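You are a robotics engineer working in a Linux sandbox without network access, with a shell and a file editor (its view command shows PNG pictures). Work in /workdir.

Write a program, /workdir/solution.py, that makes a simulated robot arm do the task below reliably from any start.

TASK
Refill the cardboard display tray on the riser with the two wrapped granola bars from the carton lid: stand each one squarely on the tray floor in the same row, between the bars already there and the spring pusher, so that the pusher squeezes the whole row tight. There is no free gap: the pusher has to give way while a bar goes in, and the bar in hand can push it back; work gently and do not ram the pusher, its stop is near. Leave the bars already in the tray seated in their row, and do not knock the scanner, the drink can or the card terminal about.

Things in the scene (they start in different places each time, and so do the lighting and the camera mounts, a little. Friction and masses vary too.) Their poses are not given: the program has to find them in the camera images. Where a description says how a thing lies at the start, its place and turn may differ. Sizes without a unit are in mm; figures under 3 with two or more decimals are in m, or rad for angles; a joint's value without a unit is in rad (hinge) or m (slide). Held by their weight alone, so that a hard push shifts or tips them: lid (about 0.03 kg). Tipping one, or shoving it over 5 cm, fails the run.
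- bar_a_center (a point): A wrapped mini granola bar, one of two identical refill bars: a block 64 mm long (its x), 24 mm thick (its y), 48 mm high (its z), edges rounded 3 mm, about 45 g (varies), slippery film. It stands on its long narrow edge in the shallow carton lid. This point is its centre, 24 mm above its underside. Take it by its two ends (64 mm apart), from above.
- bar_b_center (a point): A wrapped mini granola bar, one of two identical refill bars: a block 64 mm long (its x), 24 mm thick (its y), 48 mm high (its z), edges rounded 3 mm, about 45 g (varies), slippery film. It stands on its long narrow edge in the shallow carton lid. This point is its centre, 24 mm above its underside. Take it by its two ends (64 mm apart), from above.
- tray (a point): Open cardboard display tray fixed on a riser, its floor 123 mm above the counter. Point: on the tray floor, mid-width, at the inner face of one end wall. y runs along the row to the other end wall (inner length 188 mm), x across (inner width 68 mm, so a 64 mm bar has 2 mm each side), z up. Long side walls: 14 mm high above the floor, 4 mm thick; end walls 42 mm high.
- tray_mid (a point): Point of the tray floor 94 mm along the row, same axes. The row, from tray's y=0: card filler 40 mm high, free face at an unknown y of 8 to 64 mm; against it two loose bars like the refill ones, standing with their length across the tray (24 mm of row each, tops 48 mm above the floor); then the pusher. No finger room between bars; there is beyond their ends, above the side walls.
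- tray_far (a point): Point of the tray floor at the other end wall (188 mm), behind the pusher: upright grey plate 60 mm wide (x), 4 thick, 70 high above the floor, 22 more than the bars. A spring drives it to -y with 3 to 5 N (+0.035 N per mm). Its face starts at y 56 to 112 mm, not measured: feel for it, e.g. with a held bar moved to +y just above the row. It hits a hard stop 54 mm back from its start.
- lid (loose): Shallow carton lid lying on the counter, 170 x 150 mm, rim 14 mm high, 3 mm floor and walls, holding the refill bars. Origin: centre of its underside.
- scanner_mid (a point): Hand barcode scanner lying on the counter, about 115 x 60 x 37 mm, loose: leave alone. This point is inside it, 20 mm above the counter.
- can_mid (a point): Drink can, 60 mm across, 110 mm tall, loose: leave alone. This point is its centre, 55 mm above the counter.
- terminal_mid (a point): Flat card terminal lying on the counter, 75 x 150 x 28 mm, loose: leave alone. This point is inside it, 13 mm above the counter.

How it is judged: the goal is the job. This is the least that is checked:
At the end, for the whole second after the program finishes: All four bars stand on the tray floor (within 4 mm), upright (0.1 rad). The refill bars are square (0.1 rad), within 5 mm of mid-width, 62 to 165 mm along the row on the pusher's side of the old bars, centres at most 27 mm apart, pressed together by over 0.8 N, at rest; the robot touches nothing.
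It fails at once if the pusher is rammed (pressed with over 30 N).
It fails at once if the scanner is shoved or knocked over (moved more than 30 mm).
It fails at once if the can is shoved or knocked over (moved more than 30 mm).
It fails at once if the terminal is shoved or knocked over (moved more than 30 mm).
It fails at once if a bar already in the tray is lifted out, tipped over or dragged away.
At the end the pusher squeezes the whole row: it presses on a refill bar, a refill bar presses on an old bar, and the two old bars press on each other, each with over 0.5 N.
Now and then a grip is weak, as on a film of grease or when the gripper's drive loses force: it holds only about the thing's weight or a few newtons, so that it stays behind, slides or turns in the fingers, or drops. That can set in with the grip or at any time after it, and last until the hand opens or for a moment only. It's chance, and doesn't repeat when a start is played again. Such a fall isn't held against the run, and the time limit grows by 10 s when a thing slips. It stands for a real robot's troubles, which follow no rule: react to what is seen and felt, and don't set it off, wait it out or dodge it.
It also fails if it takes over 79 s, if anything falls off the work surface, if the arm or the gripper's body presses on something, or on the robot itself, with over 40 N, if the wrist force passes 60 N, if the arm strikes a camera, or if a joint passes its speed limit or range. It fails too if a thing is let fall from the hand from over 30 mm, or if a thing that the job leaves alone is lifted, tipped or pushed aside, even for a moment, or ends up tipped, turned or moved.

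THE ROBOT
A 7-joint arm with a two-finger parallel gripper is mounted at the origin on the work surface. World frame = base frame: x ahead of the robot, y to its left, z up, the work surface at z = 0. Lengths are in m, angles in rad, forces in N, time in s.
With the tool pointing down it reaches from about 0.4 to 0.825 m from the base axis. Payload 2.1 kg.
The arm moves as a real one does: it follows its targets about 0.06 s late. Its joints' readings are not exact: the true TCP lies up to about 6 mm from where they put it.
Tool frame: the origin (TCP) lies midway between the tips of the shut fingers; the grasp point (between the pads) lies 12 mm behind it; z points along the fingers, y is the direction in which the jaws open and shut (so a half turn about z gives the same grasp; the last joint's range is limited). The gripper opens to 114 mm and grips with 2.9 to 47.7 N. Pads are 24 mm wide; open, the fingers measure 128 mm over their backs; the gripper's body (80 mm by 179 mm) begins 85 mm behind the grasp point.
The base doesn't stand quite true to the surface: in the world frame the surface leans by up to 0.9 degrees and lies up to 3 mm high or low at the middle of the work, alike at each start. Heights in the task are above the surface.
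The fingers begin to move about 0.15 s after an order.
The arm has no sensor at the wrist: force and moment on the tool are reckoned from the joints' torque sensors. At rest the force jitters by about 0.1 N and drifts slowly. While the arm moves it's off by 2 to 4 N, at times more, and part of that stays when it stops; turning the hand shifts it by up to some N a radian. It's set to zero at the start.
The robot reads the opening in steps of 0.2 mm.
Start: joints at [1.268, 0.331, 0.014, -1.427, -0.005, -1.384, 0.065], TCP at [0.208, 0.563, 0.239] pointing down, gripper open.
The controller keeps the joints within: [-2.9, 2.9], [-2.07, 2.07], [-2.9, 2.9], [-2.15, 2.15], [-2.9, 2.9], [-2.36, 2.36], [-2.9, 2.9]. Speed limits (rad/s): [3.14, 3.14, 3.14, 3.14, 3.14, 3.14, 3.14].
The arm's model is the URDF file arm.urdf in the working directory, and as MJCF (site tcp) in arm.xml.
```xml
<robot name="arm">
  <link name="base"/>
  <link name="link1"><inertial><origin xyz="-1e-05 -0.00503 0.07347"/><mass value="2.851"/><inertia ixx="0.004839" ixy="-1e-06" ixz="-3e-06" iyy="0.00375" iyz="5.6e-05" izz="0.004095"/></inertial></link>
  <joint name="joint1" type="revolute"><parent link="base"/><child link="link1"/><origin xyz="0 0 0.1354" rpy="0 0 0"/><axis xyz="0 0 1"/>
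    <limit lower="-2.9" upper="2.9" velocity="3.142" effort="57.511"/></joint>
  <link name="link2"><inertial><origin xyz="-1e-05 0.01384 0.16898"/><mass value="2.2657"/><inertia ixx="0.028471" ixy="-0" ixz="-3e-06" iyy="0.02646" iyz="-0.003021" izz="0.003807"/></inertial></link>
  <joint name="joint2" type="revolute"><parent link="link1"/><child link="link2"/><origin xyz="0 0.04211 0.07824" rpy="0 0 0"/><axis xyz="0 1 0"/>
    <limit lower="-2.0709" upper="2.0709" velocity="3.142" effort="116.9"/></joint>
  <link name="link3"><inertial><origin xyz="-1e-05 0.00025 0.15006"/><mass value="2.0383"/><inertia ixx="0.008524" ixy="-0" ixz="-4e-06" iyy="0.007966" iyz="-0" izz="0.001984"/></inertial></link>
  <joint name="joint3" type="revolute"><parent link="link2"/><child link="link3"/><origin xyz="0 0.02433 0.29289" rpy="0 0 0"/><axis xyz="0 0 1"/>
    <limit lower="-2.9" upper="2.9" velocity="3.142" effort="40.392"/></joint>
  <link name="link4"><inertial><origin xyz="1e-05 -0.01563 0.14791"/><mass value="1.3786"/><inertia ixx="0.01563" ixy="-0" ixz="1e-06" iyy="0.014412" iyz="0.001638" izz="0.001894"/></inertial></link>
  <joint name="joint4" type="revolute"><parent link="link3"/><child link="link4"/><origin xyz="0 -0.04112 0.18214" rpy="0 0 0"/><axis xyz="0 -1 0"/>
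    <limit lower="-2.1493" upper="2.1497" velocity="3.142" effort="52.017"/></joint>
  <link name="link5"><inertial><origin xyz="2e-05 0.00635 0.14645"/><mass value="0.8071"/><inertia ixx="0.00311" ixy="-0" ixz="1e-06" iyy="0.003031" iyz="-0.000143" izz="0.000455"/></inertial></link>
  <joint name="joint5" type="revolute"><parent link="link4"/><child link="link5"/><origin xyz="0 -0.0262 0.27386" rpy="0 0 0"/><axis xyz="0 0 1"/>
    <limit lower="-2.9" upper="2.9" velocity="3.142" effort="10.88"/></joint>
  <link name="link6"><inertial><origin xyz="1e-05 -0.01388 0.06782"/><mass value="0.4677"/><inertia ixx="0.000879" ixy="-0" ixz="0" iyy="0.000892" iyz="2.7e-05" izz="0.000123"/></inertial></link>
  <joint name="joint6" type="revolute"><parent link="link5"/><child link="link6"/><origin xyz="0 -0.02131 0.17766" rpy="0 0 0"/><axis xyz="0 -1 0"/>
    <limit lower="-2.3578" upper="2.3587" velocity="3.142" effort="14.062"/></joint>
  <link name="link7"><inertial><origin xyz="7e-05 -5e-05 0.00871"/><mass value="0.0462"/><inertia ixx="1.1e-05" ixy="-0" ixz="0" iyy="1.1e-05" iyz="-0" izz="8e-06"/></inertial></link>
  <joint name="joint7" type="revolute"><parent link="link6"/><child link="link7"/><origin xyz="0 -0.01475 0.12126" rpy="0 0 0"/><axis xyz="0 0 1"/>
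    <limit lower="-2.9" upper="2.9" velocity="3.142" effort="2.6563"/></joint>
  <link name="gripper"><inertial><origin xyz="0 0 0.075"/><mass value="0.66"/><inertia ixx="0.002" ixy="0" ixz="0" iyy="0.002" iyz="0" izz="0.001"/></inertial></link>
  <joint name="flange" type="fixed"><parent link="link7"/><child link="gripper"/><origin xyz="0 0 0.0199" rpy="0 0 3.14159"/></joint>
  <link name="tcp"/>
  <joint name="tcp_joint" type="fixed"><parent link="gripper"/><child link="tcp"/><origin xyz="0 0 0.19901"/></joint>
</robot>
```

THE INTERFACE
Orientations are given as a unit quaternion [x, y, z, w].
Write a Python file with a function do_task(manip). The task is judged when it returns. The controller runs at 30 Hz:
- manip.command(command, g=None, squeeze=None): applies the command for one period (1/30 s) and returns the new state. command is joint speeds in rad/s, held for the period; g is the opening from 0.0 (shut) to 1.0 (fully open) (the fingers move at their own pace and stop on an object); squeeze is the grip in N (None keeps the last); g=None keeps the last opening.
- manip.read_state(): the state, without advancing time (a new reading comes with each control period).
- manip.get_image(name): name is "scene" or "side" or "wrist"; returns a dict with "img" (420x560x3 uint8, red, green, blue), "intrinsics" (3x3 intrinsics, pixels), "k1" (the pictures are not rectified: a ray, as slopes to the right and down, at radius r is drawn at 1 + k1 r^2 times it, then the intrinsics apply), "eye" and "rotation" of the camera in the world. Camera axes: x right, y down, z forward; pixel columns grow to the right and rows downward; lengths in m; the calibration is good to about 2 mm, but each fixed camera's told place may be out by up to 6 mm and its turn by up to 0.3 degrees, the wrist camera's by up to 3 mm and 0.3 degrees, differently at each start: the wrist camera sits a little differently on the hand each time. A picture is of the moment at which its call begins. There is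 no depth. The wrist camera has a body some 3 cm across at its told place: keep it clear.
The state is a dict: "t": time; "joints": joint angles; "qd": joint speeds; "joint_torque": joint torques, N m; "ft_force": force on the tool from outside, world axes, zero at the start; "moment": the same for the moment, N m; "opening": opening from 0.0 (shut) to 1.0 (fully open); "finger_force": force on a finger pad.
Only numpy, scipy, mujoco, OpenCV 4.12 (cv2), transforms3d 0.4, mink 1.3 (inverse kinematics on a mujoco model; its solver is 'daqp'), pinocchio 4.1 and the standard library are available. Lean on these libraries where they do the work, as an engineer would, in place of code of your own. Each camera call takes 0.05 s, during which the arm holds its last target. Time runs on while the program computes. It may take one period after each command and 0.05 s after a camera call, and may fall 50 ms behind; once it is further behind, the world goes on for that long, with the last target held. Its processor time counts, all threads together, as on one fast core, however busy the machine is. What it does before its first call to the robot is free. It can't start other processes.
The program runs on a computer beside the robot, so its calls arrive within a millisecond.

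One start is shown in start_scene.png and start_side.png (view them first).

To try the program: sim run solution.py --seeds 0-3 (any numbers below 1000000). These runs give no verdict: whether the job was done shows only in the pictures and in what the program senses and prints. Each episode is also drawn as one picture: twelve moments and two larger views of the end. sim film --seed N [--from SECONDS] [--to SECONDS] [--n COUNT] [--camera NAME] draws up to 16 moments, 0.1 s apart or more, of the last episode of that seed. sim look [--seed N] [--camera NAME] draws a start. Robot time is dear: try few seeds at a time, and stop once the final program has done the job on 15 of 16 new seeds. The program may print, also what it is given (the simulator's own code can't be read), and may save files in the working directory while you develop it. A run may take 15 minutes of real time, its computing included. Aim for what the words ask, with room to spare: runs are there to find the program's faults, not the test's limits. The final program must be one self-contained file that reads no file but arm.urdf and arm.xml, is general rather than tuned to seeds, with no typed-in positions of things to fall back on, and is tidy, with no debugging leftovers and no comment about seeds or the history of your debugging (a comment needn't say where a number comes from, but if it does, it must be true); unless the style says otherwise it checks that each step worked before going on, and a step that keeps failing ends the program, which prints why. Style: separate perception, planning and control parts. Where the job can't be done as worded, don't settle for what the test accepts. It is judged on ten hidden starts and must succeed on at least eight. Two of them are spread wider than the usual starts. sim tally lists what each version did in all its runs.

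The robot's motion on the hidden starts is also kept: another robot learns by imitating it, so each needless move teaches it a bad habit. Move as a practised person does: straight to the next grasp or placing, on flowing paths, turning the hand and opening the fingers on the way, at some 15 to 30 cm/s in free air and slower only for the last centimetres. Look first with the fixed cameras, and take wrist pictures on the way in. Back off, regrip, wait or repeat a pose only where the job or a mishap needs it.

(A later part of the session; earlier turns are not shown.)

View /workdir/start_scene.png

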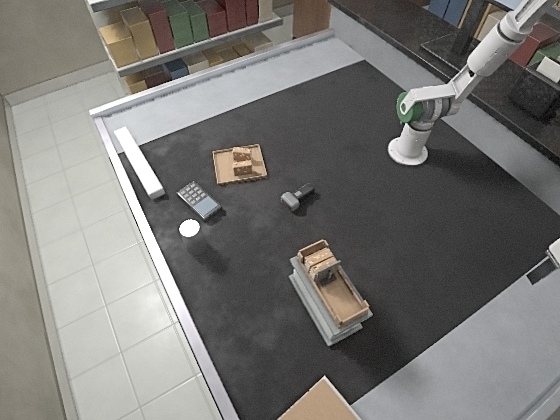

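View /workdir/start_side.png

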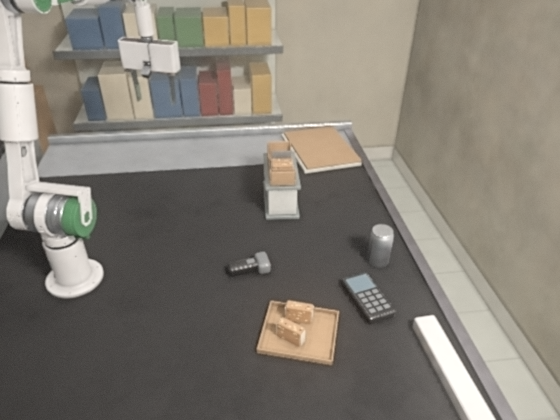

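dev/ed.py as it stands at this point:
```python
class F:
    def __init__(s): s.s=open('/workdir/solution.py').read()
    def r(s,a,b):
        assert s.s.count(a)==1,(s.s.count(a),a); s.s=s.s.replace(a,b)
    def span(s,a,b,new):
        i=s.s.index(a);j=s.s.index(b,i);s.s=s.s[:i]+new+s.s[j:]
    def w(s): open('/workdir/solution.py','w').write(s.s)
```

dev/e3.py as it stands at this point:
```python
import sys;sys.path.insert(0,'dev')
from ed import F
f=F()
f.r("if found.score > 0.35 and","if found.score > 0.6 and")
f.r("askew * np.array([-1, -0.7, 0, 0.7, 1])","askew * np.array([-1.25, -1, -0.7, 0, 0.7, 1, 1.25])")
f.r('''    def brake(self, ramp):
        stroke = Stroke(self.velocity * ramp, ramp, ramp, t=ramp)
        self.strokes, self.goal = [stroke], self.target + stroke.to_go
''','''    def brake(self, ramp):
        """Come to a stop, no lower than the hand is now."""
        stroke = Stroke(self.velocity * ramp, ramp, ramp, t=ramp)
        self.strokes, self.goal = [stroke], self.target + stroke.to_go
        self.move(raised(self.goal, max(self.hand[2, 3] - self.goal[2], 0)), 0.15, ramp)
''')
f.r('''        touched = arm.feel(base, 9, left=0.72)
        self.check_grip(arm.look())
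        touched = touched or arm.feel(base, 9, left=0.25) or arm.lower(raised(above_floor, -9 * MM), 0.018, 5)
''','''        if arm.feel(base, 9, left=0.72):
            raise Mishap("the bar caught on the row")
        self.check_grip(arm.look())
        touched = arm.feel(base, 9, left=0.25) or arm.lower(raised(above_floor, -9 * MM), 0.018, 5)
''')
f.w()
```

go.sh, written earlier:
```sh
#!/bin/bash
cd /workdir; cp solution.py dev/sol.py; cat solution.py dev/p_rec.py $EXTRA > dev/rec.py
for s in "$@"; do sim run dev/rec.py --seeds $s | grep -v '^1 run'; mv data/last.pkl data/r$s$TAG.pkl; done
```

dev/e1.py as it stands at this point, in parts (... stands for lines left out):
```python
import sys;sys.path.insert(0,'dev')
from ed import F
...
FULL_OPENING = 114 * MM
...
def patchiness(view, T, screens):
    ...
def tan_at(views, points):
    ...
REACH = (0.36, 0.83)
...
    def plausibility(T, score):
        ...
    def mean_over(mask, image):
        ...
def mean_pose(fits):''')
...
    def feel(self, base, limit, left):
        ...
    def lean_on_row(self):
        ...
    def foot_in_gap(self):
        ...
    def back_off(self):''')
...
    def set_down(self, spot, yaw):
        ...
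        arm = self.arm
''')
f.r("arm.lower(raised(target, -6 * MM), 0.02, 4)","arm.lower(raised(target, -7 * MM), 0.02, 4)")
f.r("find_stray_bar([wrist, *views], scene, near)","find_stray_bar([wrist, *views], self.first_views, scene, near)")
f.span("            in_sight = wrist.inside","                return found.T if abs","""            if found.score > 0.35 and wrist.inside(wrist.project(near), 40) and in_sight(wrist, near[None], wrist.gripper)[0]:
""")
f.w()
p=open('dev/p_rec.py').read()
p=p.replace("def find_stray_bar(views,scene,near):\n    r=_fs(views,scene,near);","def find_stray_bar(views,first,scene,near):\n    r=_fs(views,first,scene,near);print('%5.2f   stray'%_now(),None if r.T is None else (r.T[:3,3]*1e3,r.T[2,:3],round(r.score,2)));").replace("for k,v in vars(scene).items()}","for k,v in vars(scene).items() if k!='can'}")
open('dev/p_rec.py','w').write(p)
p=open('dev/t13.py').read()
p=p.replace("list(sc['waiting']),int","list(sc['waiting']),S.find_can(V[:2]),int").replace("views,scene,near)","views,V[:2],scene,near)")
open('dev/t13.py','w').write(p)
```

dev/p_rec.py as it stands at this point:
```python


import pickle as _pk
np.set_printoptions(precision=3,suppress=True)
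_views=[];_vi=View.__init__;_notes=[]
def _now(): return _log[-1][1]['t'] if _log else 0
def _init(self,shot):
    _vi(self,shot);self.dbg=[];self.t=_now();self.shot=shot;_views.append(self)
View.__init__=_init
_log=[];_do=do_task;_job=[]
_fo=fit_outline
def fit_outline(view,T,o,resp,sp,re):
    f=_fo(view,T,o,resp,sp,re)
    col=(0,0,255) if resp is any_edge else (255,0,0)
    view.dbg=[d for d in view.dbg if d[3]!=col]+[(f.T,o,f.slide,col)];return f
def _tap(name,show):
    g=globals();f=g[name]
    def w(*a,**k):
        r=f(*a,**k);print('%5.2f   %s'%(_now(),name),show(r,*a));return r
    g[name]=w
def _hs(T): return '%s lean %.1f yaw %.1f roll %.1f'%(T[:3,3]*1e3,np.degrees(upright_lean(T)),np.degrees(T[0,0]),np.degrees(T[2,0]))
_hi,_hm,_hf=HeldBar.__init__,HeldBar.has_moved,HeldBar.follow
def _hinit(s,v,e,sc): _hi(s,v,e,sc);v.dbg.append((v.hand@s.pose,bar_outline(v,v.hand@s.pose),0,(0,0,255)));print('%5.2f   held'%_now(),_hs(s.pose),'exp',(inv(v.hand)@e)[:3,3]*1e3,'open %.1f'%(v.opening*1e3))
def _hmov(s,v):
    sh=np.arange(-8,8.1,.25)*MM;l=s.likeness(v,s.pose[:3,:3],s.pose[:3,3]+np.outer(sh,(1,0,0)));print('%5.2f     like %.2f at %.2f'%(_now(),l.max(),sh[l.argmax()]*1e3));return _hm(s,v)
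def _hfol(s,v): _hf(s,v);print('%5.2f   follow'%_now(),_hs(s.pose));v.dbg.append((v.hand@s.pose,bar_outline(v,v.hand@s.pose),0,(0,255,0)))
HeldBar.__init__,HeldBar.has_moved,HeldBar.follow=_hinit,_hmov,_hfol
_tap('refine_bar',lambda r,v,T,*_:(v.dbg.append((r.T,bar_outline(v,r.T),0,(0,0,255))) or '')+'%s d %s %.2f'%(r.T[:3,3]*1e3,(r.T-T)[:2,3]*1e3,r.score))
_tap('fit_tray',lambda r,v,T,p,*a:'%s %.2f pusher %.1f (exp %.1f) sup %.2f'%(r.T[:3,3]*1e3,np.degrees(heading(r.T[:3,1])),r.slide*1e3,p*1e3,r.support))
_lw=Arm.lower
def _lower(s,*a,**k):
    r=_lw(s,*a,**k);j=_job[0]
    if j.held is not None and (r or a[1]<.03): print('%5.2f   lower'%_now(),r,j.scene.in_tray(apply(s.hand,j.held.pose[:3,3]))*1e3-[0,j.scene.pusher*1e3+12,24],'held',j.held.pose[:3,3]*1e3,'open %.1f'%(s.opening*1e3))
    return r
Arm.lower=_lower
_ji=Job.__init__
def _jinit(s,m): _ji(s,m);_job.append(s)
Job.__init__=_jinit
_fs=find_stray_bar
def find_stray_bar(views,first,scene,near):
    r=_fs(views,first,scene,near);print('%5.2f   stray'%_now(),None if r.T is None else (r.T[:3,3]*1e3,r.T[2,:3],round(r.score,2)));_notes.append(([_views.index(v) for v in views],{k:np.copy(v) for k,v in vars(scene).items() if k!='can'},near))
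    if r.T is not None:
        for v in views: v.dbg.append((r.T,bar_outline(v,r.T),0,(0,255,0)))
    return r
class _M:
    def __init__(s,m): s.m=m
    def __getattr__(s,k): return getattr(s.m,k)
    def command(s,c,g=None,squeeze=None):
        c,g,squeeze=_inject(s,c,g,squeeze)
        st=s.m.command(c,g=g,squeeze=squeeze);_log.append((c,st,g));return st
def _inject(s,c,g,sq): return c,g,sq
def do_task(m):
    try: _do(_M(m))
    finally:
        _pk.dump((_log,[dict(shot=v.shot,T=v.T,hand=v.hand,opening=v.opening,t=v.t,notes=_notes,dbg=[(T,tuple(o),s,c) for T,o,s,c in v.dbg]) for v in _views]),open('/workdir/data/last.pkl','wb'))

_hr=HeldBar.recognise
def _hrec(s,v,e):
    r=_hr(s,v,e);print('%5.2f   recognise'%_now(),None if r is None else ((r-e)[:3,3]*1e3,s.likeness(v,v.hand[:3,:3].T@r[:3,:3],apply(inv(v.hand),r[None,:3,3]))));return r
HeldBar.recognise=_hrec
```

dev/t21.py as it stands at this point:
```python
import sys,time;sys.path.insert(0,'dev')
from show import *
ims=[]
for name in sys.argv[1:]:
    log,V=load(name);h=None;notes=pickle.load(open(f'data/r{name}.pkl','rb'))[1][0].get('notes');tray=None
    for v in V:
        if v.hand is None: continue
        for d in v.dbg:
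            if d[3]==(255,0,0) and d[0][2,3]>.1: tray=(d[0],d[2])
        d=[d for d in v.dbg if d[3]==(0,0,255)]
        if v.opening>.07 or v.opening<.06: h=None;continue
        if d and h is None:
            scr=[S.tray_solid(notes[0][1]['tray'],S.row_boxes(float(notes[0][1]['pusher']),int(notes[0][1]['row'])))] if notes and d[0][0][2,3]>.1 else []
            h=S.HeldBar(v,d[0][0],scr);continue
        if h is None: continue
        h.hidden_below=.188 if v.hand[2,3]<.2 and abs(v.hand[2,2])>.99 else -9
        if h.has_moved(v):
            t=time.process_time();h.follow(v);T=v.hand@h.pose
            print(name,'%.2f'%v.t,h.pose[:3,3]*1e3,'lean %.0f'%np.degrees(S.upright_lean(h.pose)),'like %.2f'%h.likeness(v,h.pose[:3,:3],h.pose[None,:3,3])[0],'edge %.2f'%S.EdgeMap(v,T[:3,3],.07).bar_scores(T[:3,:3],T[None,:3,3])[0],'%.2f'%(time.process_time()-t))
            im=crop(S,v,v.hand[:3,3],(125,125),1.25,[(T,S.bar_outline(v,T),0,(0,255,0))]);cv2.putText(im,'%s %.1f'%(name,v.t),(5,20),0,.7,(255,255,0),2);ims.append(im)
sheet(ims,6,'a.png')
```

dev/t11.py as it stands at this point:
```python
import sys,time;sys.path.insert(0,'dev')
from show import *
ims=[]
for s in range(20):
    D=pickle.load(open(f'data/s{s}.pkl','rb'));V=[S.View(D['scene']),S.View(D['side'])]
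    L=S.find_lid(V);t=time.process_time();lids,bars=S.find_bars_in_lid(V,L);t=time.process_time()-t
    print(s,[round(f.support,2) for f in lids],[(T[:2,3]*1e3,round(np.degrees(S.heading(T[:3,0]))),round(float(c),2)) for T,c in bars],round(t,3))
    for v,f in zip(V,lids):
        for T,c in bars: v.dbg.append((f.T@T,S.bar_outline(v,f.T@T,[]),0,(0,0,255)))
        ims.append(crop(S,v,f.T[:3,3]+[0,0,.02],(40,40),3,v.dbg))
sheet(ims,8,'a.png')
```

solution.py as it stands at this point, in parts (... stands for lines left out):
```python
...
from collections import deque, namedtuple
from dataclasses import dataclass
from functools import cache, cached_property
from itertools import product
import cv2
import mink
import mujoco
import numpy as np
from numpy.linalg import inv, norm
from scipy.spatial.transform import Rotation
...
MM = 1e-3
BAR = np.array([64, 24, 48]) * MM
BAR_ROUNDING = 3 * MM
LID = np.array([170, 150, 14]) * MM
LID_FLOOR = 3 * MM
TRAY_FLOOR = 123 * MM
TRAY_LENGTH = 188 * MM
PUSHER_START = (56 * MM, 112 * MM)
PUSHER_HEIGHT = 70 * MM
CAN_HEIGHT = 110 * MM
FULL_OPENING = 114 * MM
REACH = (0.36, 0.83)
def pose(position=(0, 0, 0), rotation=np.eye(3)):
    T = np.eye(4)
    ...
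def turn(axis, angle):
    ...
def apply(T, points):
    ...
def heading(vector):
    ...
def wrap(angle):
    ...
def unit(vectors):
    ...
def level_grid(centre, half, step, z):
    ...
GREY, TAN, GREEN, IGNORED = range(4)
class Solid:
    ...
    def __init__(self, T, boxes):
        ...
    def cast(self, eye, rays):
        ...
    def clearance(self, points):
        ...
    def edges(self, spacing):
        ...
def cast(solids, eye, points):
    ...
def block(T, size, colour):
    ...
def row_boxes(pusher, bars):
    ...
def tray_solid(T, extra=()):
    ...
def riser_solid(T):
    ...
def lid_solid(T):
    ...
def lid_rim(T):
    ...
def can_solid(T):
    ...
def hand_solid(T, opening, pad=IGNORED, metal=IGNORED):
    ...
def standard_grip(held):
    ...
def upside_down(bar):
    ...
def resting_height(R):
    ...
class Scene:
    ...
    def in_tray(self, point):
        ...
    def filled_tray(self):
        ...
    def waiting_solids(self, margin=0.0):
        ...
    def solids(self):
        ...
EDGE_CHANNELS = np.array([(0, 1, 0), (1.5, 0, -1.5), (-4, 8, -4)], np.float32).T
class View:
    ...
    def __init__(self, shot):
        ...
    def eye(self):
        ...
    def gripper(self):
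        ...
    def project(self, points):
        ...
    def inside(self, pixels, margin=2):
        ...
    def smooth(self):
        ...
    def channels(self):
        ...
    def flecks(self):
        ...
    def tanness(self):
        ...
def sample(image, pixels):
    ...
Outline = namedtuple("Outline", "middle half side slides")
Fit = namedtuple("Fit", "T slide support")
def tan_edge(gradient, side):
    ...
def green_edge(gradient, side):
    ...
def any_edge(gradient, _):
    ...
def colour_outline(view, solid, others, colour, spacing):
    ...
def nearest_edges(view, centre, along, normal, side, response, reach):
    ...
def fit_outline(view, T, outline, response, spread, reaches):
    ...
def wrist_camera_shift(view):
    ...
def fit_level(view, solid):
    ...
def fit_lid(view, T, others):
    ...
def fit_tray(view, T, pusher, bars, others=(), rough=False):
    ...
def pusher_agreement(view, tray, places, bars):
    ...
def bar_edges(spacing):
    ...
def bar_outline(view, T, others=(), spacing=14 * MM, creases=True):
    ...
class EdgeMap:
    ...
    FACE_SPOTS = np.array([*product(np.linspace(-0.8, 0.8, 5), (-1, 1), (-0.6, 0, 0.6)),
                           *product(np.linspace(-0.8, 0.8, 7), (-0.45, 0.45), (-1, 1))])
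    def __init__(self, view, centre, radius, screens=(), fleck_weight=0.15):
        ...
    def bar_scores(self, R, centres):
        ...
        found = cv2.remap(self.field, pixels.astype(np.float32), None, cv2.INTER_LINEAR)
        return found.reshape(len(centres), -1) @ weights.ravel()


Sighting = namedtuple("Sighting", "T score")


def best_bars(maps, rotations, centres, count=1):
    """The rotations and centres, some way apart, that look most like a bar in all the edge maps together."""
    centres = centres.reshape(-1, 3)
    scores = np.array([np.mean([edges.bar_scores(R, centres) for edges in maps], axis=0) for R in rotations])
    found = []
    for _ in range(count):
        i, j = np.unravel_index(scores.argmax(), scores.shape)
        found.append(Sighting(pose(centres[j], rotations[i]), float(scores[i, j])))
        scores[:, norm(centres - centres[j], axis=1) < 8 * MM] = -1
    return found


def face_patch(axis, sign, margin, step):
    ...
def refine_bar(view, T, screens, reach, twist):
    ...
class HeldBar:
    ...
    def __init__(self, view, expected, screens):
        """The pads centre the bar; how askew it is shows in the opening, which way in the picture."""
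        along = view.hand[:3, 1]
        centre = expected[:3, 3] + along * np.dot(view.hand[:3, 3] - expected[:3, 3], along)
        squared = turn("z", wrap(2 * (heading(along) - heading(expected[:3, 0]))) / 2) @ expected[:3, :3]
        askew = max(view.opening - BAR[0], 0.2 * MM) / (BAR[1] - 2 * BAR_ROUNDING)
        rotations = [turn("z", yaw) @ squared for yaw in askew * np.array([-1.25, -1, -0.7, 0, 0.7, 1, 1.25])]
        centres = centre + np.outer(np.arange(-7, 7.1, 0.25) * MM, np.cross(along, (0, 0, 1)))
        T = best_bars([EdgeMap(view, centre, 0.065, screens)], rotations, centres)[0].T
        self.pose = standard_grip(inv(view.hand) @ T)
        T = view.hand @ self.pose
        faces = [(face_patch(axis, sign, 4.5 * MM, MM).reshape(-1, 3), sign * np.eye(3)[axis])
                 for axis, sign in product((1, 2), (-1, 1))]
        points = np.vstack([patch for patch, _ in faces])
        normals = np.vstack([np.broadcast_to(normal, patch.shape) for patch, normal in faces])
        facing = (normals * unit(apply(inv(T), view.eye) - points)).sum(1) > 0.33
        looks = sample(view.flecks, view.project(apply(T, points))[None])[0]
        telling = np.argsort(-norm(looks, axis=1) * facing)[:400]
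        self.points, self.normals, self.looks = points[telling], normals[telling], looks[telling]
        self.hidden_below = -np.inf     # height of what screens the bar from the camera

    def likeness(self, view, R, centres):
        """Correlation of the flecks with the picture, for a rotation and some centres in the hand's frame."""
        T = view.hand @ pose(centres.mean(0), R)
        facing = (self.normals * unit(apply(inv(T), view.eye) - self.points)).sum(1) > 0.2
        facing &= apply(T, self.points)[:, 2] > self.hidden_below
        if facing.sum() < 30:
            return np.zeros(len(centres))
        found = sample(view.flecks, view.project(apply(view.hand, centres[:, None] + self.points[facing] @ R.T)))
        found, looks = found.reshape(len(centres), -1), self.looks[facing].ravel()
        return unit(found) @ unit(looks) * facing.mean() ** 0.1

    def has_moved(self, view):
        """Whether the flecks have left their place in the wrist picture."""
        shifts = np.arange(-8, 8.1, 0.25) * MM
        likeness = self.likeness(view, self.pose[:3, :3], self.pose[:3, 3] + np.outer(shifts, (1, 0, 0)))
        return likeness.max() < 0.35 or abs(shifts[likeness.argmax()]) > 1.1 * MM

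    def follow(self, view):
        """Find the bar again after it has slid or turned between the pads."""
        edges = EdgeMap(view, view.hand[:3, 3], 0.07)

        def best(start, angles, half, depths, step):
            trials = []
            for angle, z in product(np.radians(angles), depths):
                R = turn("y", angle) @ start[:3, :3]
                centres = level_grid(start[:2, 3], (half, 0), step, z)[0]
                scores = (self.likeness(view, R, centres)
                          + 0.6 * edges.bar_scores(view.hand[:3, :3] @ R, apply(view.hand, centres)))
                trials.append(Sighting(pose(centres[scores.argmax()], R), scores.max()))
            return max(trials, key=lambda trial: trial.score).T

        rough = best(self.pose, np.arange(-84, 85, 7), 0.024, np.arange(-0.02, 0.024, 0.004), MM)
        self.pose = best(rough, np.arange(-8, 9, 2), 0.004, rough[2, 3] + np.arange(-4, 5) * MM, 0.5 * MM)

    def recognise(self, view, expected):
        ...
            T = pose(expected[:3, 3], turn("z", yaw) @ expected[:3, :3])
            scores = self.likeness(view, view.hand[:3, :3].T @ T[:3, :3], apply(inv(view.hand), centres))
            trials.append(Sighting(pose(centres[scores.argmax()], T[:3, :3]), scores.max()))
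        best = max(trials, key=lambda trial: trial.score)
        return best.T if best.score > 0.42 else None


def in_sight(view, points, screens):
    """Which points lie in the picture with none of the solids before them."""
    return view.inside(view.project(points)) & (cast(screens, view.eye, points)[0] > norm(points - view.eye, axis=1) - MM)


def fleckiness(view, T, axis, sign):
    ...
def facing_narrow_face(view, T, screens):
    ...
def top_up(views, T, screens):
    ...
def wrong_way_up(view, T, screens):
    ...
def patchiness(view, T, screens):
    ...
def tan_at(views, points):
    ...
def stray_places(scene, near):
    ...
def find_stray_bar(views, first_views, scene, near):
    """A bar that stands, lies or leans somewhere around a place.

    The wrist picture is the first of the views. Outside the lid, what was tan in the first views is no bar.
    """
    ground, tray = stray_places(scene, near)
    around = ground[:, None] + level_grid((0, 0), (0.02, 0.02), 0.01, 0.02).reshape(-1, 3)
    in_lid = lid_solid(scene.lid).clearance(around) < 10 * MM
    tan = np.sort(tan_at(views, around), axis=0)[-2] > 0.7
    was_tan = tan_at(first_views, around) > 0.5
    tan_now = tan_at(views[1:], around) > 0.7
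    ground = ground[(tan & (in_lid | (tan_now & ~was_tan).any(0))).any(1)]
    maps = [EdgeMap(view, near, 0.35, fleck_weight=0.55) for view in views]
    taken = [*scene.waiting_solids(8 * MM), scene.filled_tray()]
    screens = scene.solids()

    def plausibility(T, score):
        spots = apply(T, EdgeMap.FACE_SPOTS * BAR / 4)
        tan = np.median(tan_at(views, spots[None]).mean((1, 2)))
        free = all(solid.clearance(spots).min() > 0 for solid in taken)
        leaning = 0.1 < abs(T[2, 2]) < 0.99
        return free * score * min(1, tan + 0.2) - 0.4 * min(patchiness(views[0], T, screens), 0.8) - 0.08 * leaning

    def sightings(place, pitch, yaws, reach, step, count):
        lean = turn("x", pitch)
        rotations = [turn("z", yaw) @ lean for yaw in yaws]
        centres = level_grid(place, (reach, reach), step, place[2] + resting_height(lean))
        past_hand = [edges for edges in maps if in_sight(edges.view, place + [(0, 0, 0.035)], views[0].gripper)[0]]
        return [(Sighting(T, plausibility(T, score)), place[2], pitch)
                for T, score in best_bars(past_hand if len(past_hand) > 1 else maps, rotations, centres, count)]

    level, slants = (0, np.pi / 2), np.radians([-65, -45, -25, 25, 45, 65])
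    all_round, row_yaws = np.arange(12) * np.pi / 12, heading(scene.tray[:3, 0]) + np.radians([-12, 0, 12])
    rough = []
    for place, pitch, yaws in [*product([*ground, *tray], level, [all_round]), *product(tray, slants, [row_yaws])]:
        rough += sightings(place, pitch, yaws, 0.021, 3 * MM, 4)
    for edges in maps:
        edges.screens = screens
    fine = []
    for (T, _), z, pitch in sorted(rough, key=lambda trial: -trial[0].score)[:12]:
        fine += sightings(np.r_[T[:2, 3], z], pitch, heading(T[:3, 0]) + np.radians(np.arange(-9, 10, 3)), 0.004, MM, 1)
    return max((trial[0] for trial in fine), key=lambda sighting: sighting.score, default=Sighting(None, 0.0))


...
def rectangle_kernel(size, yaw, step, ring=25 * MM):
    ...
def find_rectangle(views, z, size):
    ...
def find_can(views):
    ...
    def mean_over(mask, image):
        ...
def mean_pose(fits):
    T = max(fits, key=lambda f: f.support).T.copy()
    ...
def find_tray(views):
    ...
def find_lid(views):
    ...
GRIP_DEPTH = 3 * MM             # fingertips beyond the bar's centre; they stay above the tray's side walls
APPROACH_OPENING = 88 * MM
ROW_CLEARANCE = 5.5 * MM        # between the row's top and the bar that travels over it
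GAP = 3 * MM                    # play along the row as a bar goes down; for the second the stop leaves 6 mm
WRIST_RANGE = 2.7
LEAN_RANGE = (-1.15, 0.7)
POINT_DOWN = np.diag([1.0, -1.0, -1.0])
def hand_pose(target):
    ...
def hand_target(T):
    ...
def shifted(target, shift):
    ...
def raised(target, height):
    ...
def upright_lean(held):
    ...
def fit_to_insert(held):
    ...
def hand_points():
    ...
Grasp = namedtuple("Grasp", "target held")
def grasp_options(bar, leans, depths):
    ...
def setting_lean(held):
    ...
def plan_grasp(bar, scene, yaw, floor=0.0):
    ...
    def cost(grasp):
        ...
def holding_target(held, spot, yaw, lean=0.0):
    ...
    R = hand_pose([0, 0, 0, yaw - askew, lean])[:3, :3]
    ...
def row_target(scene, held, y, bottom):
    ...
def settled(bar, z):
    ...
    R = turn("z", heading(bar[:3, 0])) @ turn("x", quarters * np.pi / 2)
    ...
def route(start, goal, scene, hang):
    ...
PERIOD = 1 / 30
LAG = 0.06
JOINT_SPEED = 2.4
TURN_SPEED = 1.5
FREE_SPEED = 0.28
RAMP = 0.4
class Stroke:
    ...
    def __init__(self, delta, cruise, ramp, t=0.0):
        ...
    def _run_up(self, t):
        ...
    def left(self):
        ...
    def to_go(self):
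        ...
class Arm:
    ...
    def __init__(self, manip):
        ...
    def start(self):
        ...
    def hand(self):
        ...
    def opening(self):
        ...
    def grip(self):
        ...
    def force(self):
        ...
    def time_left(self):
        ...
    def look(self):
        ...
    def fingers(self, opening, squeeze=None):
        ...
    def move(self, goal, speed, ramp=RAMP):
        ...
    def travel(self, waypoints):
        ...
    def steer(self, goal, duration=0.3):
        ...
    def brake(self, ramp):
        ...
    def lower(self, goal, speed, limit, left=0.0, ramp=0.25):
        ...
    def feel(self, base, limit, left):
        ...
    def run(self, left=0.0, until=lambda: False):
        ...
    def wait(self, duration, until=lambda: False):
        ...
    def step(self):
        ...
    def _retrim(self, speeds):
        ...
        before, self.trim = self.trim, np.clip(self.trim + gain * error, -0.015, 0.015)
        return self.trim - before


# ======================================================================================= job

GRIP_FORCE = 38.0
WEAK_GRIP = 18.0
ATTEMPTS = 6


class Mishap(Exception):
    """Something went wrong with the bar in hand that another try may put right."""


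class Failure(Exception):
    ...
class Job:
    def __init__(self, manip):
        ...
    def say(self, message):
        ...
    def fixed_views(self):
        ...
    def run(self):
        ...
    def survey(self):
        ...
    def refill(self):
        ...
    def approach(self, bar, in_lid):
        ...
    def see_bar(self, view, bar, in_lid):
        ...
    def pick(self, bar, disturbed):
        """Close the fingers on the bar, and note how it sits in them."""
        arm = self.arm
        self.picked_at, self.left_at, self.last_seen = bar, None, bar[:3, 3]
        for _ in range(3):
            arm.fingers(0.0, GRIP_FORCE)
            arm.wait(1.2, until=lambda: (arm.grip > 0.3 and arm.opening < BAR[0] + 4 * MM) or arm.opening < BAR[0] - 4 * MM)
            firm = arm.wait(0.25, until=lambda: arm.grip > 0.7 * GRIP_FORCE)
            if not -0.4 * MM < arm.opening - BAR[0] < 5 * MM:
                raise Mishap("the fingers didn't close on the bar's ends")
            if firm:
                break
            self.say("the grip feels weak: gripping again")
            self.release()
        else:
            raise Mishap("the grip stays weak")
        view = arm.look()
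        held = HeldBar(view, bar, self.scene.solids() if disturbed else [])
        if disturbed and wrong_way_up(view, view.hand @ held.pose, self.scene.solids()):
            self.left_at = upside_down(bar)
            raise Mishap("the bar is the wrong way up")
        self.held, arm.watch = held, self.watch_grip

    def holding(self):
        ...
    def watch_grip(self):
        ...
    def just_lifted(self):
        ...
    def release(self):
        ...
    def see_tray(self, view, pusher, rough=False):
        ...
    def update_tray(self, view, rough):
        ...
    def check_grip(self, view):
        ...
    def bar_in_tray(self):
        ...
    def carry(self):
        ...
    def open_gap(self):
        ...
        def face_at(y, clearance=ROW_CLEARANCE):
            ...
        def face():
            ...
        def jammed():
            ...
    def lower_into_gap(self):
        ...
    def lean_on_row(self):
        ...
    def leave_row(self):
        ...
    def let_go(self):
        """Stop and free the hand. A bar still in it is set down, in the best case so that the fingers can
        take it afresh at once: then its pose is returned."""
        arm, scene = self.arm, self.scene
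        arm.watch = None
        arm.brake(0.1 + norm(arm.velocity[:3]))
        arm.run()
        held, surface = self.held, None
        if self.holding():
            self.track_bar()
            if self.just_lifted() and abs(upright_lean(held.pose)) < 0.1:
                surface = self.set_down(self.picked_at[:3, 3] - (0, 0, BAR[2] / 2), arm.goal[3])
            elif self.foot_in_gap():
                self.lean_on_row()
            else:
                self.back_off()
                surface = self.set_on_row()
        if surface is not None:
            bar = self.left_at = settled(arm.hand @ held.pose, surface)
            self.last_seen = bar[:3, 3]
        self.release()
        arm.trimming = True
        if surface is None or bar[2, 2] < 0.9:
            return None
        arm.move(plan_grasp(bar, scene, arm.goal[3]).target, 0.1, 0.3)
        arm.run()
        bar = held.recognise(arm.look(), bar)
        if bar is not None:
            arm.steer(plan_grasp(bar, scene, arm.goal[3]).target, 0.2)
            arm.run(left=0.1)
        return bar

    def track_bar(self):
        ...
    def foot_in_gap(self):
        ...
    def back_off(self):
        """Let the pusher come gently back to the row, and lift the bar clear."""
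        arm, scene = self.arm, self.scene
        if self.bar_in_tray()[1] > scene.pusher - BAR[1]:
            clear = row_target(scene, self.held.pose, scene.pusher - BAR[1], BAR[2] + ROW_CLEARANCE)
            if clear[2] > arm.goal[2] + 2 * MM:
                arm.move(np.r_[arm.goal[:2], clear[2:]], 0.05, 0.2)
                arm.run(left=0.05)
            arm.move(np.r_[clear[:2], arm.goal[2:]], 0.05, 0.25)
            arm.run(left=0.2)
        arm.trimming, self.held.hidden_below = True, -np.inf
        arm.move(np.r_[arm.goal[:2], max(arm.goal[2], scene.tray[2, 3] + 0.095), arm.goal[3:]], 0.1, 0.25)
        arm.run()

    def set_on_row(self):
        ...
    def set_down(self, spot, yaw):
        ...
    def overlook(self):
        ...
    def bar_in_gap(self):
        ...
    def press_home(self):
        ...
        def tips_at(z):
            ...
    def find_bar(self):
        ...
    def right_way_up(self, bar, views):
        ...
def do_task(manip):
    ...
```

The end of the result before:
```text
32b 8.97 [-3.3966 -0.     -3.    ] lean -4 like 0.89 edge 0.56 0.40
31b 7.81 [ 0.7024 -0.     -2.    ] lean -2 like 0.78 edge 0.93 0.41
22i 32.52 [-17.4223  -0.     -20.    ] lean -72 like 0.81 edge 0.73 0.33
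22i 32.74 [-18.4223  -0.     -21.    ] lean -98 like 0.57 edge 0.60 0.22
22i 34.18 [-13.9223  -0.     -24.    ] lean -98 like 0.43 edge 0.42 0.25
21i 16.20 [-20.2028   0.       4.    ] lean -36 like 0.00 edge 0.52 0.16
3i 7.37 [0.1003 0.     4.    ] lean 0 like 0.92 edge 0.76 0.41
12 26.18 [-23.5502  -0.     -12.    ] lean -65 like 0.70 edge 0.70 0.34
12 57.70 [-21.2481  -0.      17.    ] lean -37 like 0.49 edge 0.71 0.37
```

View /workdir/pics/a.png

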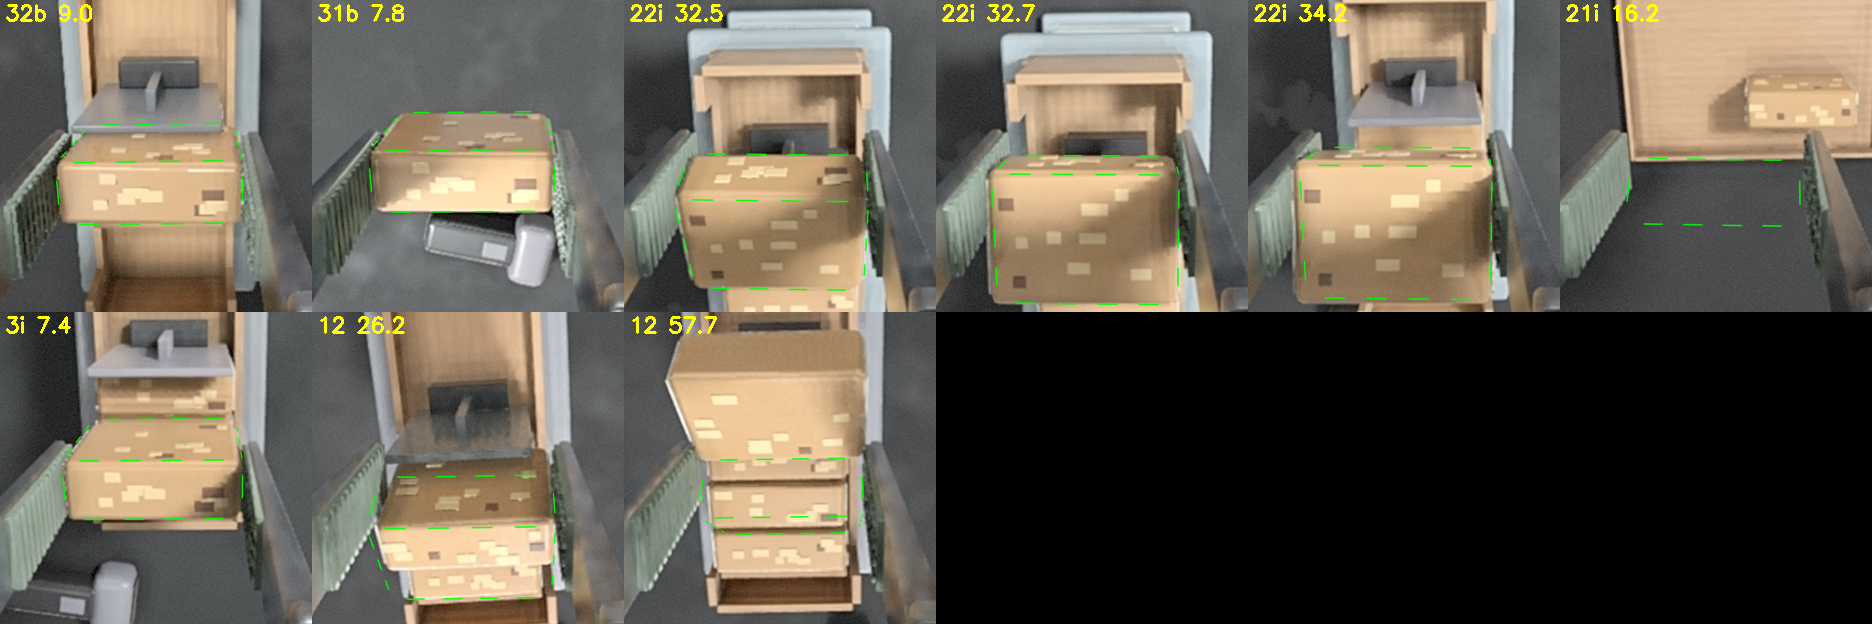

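```bash
cd /workdir && cat > dev/e3.py <<'EOF'
import sys;sys.path.insert(0,'dev')
from ed import F
f=F()
f.span('''        facing = (normals * unit(apply(inv(T), view.eye) - points)).sum(1) > 0.33''','    def has_moved','''        facing = (normals * unit(apply(inv(T), view.eye) - points)).sum(1)
        seen = (facing > 0.33) & in_sight(view, apply(T, points) - (0, 0, 2 * MM), screens)
        looks = sample(view.flecks, view.project(apply(T, points))[None])[0]
        telling = np.argsort(-norm(looks, axis=1) * seen)[:400]
        self.points, self.normals, self.looks, self.facing = (a[telling] for a in (points, normals, looks, facing))
        self.hidden_below = -1.0    # height of what screens the bar from the camera

    def likeness(self, view, R, centres):
        """Correlation of the flecks with the picture, for a rotation and some centres in the hand's frame.
        It counts for less the less is seen of them."""
        T = view.hand @ pose(centres.mean(0), R)
        facing = (self.normals * unit(apply(inv(T), view.eye) - self.points)).sum(1)
        seen = (facing > 0.2) & (apply(T, self.points)[:, 2] > self.hidden_below)
        if seen.sum() < 30:
            return np.zeros(len(centres))
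        found = sample(view.flecks, view.project(apply(view.hand, centres[:, None] + self.points[seen] @ R.T)))
        share = np.mean(seen * np.minimum(facing / self.facing, 1))
        return unit(found.reshape(len(centres), -1)) @ unit(self.looks[seen].ravel()) * share ** 0.2

''')
f.span('''    def follow(self, view):''','def in_sight','''    def best_match(self, edges, R, centres):
        """The centre, in the hand's frame, at which flecks and outline fit a picture best."""
        hand = edges.view.hand
        scores = self.likeness(edges.view, R, centres) + 0.7 * edges.bar_scores(hand[:3, :3] @ R, apply(hand, centres))
        return Sighting(pose(centres[scores.argmax()], R), scores.max())

    def follow(self, view):
        """Find the bar again after it has slid or turned between the pads."""
        screens = [block(pose((0, 0, self.hidden_below - 0.5)), (4, 4, 1), GREY)]
        edges = EdgeMap(view, view.hand[:3, 3], 0.07, screens, fleck_weight=0.4)

        def trials(start, angle, half, depths, step):
            R = turn("y", np.radians(angle)) @ start[:3, :3]
            return [self.best_match(edges, R, level_grid(start[:2, 3], (half, 0), step, z)[0]) for z in depths]

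        def refined(start):
            return strongest(trial for angle in range(-6, 7, 3)
                             for trial in trials(start, angle, 5 * MM, start[2, 3] + np.arange(-4, 5, 2) * MM, 0.5 * MM))

        def doubt(T):
            turned = Rotation.from_matrix(T[:3, :3] @ self.pose[:3, :3].T).magnitude()
            return 0.3 * min(patchiness(view, view.hand @ T, screens), 0.8) + 0.1 * turned

        rough = [strongest(trials(self.pose, angle, 0.024, np.arange(-0.028, 0.025, 0.005), MM)) for angle in range(-100, 101, 10)]
        starts = [self.pose, *(trial.T for trial in sorted(rough, key=lambda trial: doubt(trial.T) - trial.score)[:4])]
        self.pose = max(map(refined, starts), key=lambda trial: trial.score - doubt(trial.T)).T

    def recognise(self, view, expected, screens):
        """The bar's pose after it was set down at about the expected one, or None if it isn't there."""
        edges, to_hand = EdgeMap(view, expected[:3, 3], 0.07, screens), inv(view.hand)
        centres = apply(to_hand, level_grid(expected[:2, 3], (0.009, 0.009), 0.75 * MM, expected[2, 3]).reshape(-1, 3))
        best = strongest(self.best_match(edges, to_hand[:3, :3] @ turn("z", yaw) @ expected[:3, :3], centres)
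                         for yaw in np.radians(np.arange(-4.5, 5, 1.5)))
        return view.hand @ best.T if best.score > 0.85 else None


''')
f.r('''def best_bars(''','''def strongest(sightings):
    return max(sightings, key=lambda sighting: sighting.score, default=Sighting(None, 0.0))


def best_bars(''')
f.r("    return max((trial[0] for trial in fine), key=lambda sighting: sighting.score, default=Sighting(None, 0.0))","    return strongest(trial[0] for trial in fine)")
f.r("held.recognise(arm.look(), bar)","held.recognise(arm.look(), bar, scene.solids())")
f.r("self.held.hidden_below = True, -np.inf","self.held.hidden_below = True, -1.0")
f.r("WEAK_GRIP = 18.0","WEAK_GRIP = 31.0")
f.r("arm.grip > 0.7 * GRIP_FORCE","arm.grip > WEAK_GRIP + 3")
f.r("ATTEMPTS = 6","ATTEMPTS = 9")
f.w()
p=open('dev/p_rec.py').read()
p=p.replace("def _hrec(s,v,e):\n    r=_hr(s,v,e)","def _hrec(s,v,e,sc):\n    r=_hr(s,v,e,sc)")
open('dev/p_rec.py','w').write(p)
p=open('dev/t21.py').read()
p=p.replace("        if h.has_moved(v):","        import copy;h0=h\n        if h.has_moved(v) or v.hand[2,3]<.2 and name in('32b','12','3i'):\n            h=copy.copy(h0)").replace(";ims.append(im)",";ims.append(im);h=h0").replace("sheet(ims,6","sheet(ims,8").replace("1.25,",".95,").replace("(125,125)","(120,120)")
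p=p.replace("        if v.opening>.07 or v.opening<.06: h=None;continue","""        if v.opening>.07 and h is not None and v.hand[2,3]<.2 and v.hand[2,3]>.184 and notes and abs(v.hand[2,2])>.99 and not v.dbg:
            h.hidden_below=-1;scr=[S.tray_solid(notes[0][1]['tray'],S.row_boxes(float(notes[0][1]['pusher']),int(notes[0][1]['row'])))]
            e=v.hand@S.pose((0,0,-.003),h.pose[:3,:3]);e=S.pose(e[:3,3],S.turn('z',S.heading(e[:3,0])))
            if h.pose[2,2]<-.9 or 1:
                _s=S.strongest
                def st(x):
                    r=_s(x);print('      recognise',name,'%.2f'%v.t,'%.2f'%r.score,r.T[:3,3]*1e3);return r
                S.strongest=st;h.recognise(v,e,scr);S.strongest=_s
        if v.opening>.07 or v.opening<.06: h=None;continue""")
open('dev/t21.py','w').write(p)
EOF
python dev/e3.py; dev/go.sh; python dev/t21.py 32b 31b 31a 22i 21i 3i 12
```

View /workdir/pics/a.png

```text
32b 8.97 [-3.3966 -0.     -3.    ] lean -4 like 0.88 edge 0.56 0.39
32b 9.19 [-3.3966 -0.     -2.    ] lean -3 like 0.88 edge 0.52 0.40
32b 10.42 [-2.8966 -0.     -4.    ] lean -4 like 0.93 edge 0.68 0.42
      recognise 32b 13.47 0.72 [-5.7091  8.3193 -3.0885]
32b 28.89 [ 1.0382  0.     -3.3933] lean -152 like 0.83 edge 0.67 0.63
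      recognise 32b 41.52 0.78 [-7.3364  7.0867 -3.1357]
      recognise 32b 45.02 0.84 [ 9.6692  3.8819 -3.0267]
31b 7.81 [ 0.7024 -0.     -3.    ] lean -3 like 0.75 edge 0.94 0.56
31b 8.19 [ 0.7024 -0.     -3.    ] lean -3 like 0.73 edge 0.89 0.42
31b 8.98 [ 0.7024 -0.     -3.    ] lean -3 like 0.74 edge 0.88 0.41
      recognise 31a 36.62 1.23 [ 6.0715  2.0489 -3.0297]
      recognise 31a 43.36 1.28 [-8.192   1.7899 -2.9983]
      recognise 31a 50.02 1.26 [-6.6773  2.4572 -2.9946]
      recognise 31a 56.68 1.27 [-8.1923  1.7884 -3.0011]
      recognise 31a 63.35 1.25 [-5.9697  0.9616 -2.9895]
      recognise 22i 18.73 1.01 [ 0.9623  5.3746 -3.0235]
22i 32.52 [-17.4223  -0.     -20.    ] lean -73 like 0.70 edge 0.71 0.36
22i 32.74 [18.0777 -0.      4.    ] lean 60 like 0.37 edge 0.40 0.29
22i 34.18 [  1.5777  -0.     -21.    ] lean -6 like 0.34 edge 0.63 0.42
      recognise 22i 44.99 0.60 [-7.2314  4.5624 -3.1296]
21i 16.20 [ 18.7972   0.     -30.    ] lean 16 like 0.09 edge 0.25 0.14
3i 7.37 [0.1003 0.     4.    ] lean 0 like 0.92 edge 0.76 0.40
3i 8.02 [0.1003 0.     4.    ] lean 0 like 0.91 edge 0.66 0.41
      recognise 3i 10.18 1.43 [ 2.2125  0.8544 -3.0019]
      recognise 3i 13.72 1.36 [ 0.7493  0.0331 -3.0015]
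      recognise 3i 16.79 1.29 [-0.7492 -0.0349 -3.    ]
3i 19.71 [-5.1407  0.     -1.    ] lean -10 like 0.73 edge 0.67 0.60
3i 20.52 [-5.1407  0.     -1.    ] lean -10 like 0.74 edge 0.60 0.38
3i 20.88 [-5.1407  0.     -1.    ] lean -10 like 0.74 edge 0.63 0.36
      recognise 3i 24.48 1.12 [-3.029   0.6228 -2.9996]
3i 27.33 [-2.4152  0.     -3.    ] lean -3 like 0.89 edge 0.63 0.58
3i 27.72 [-3.4152  0.     -1.    ] lean -3 like 0.89 edge 0.57 0.38
12 8.14 [ 0.836  0.    -5.   ] lean -4 like 0.84 edge 0.64 0.41
12 8.56 [ 1.836   0.     -3.3352] lean 0 like 0.87 edge 0.65 0.42
12 25.26 [-0.0502 -0.      1.    ] lean 3 like 0.61 edge 0.50 0.40
12 26.18 [-23.5502  -0.     -11.    ] lean -63 like 0.58 edge 0.66 0.38
12 57.70 [-10.2481  -0.      24.    ] lean -6 like 0.46 edge 0.56 0.40
```

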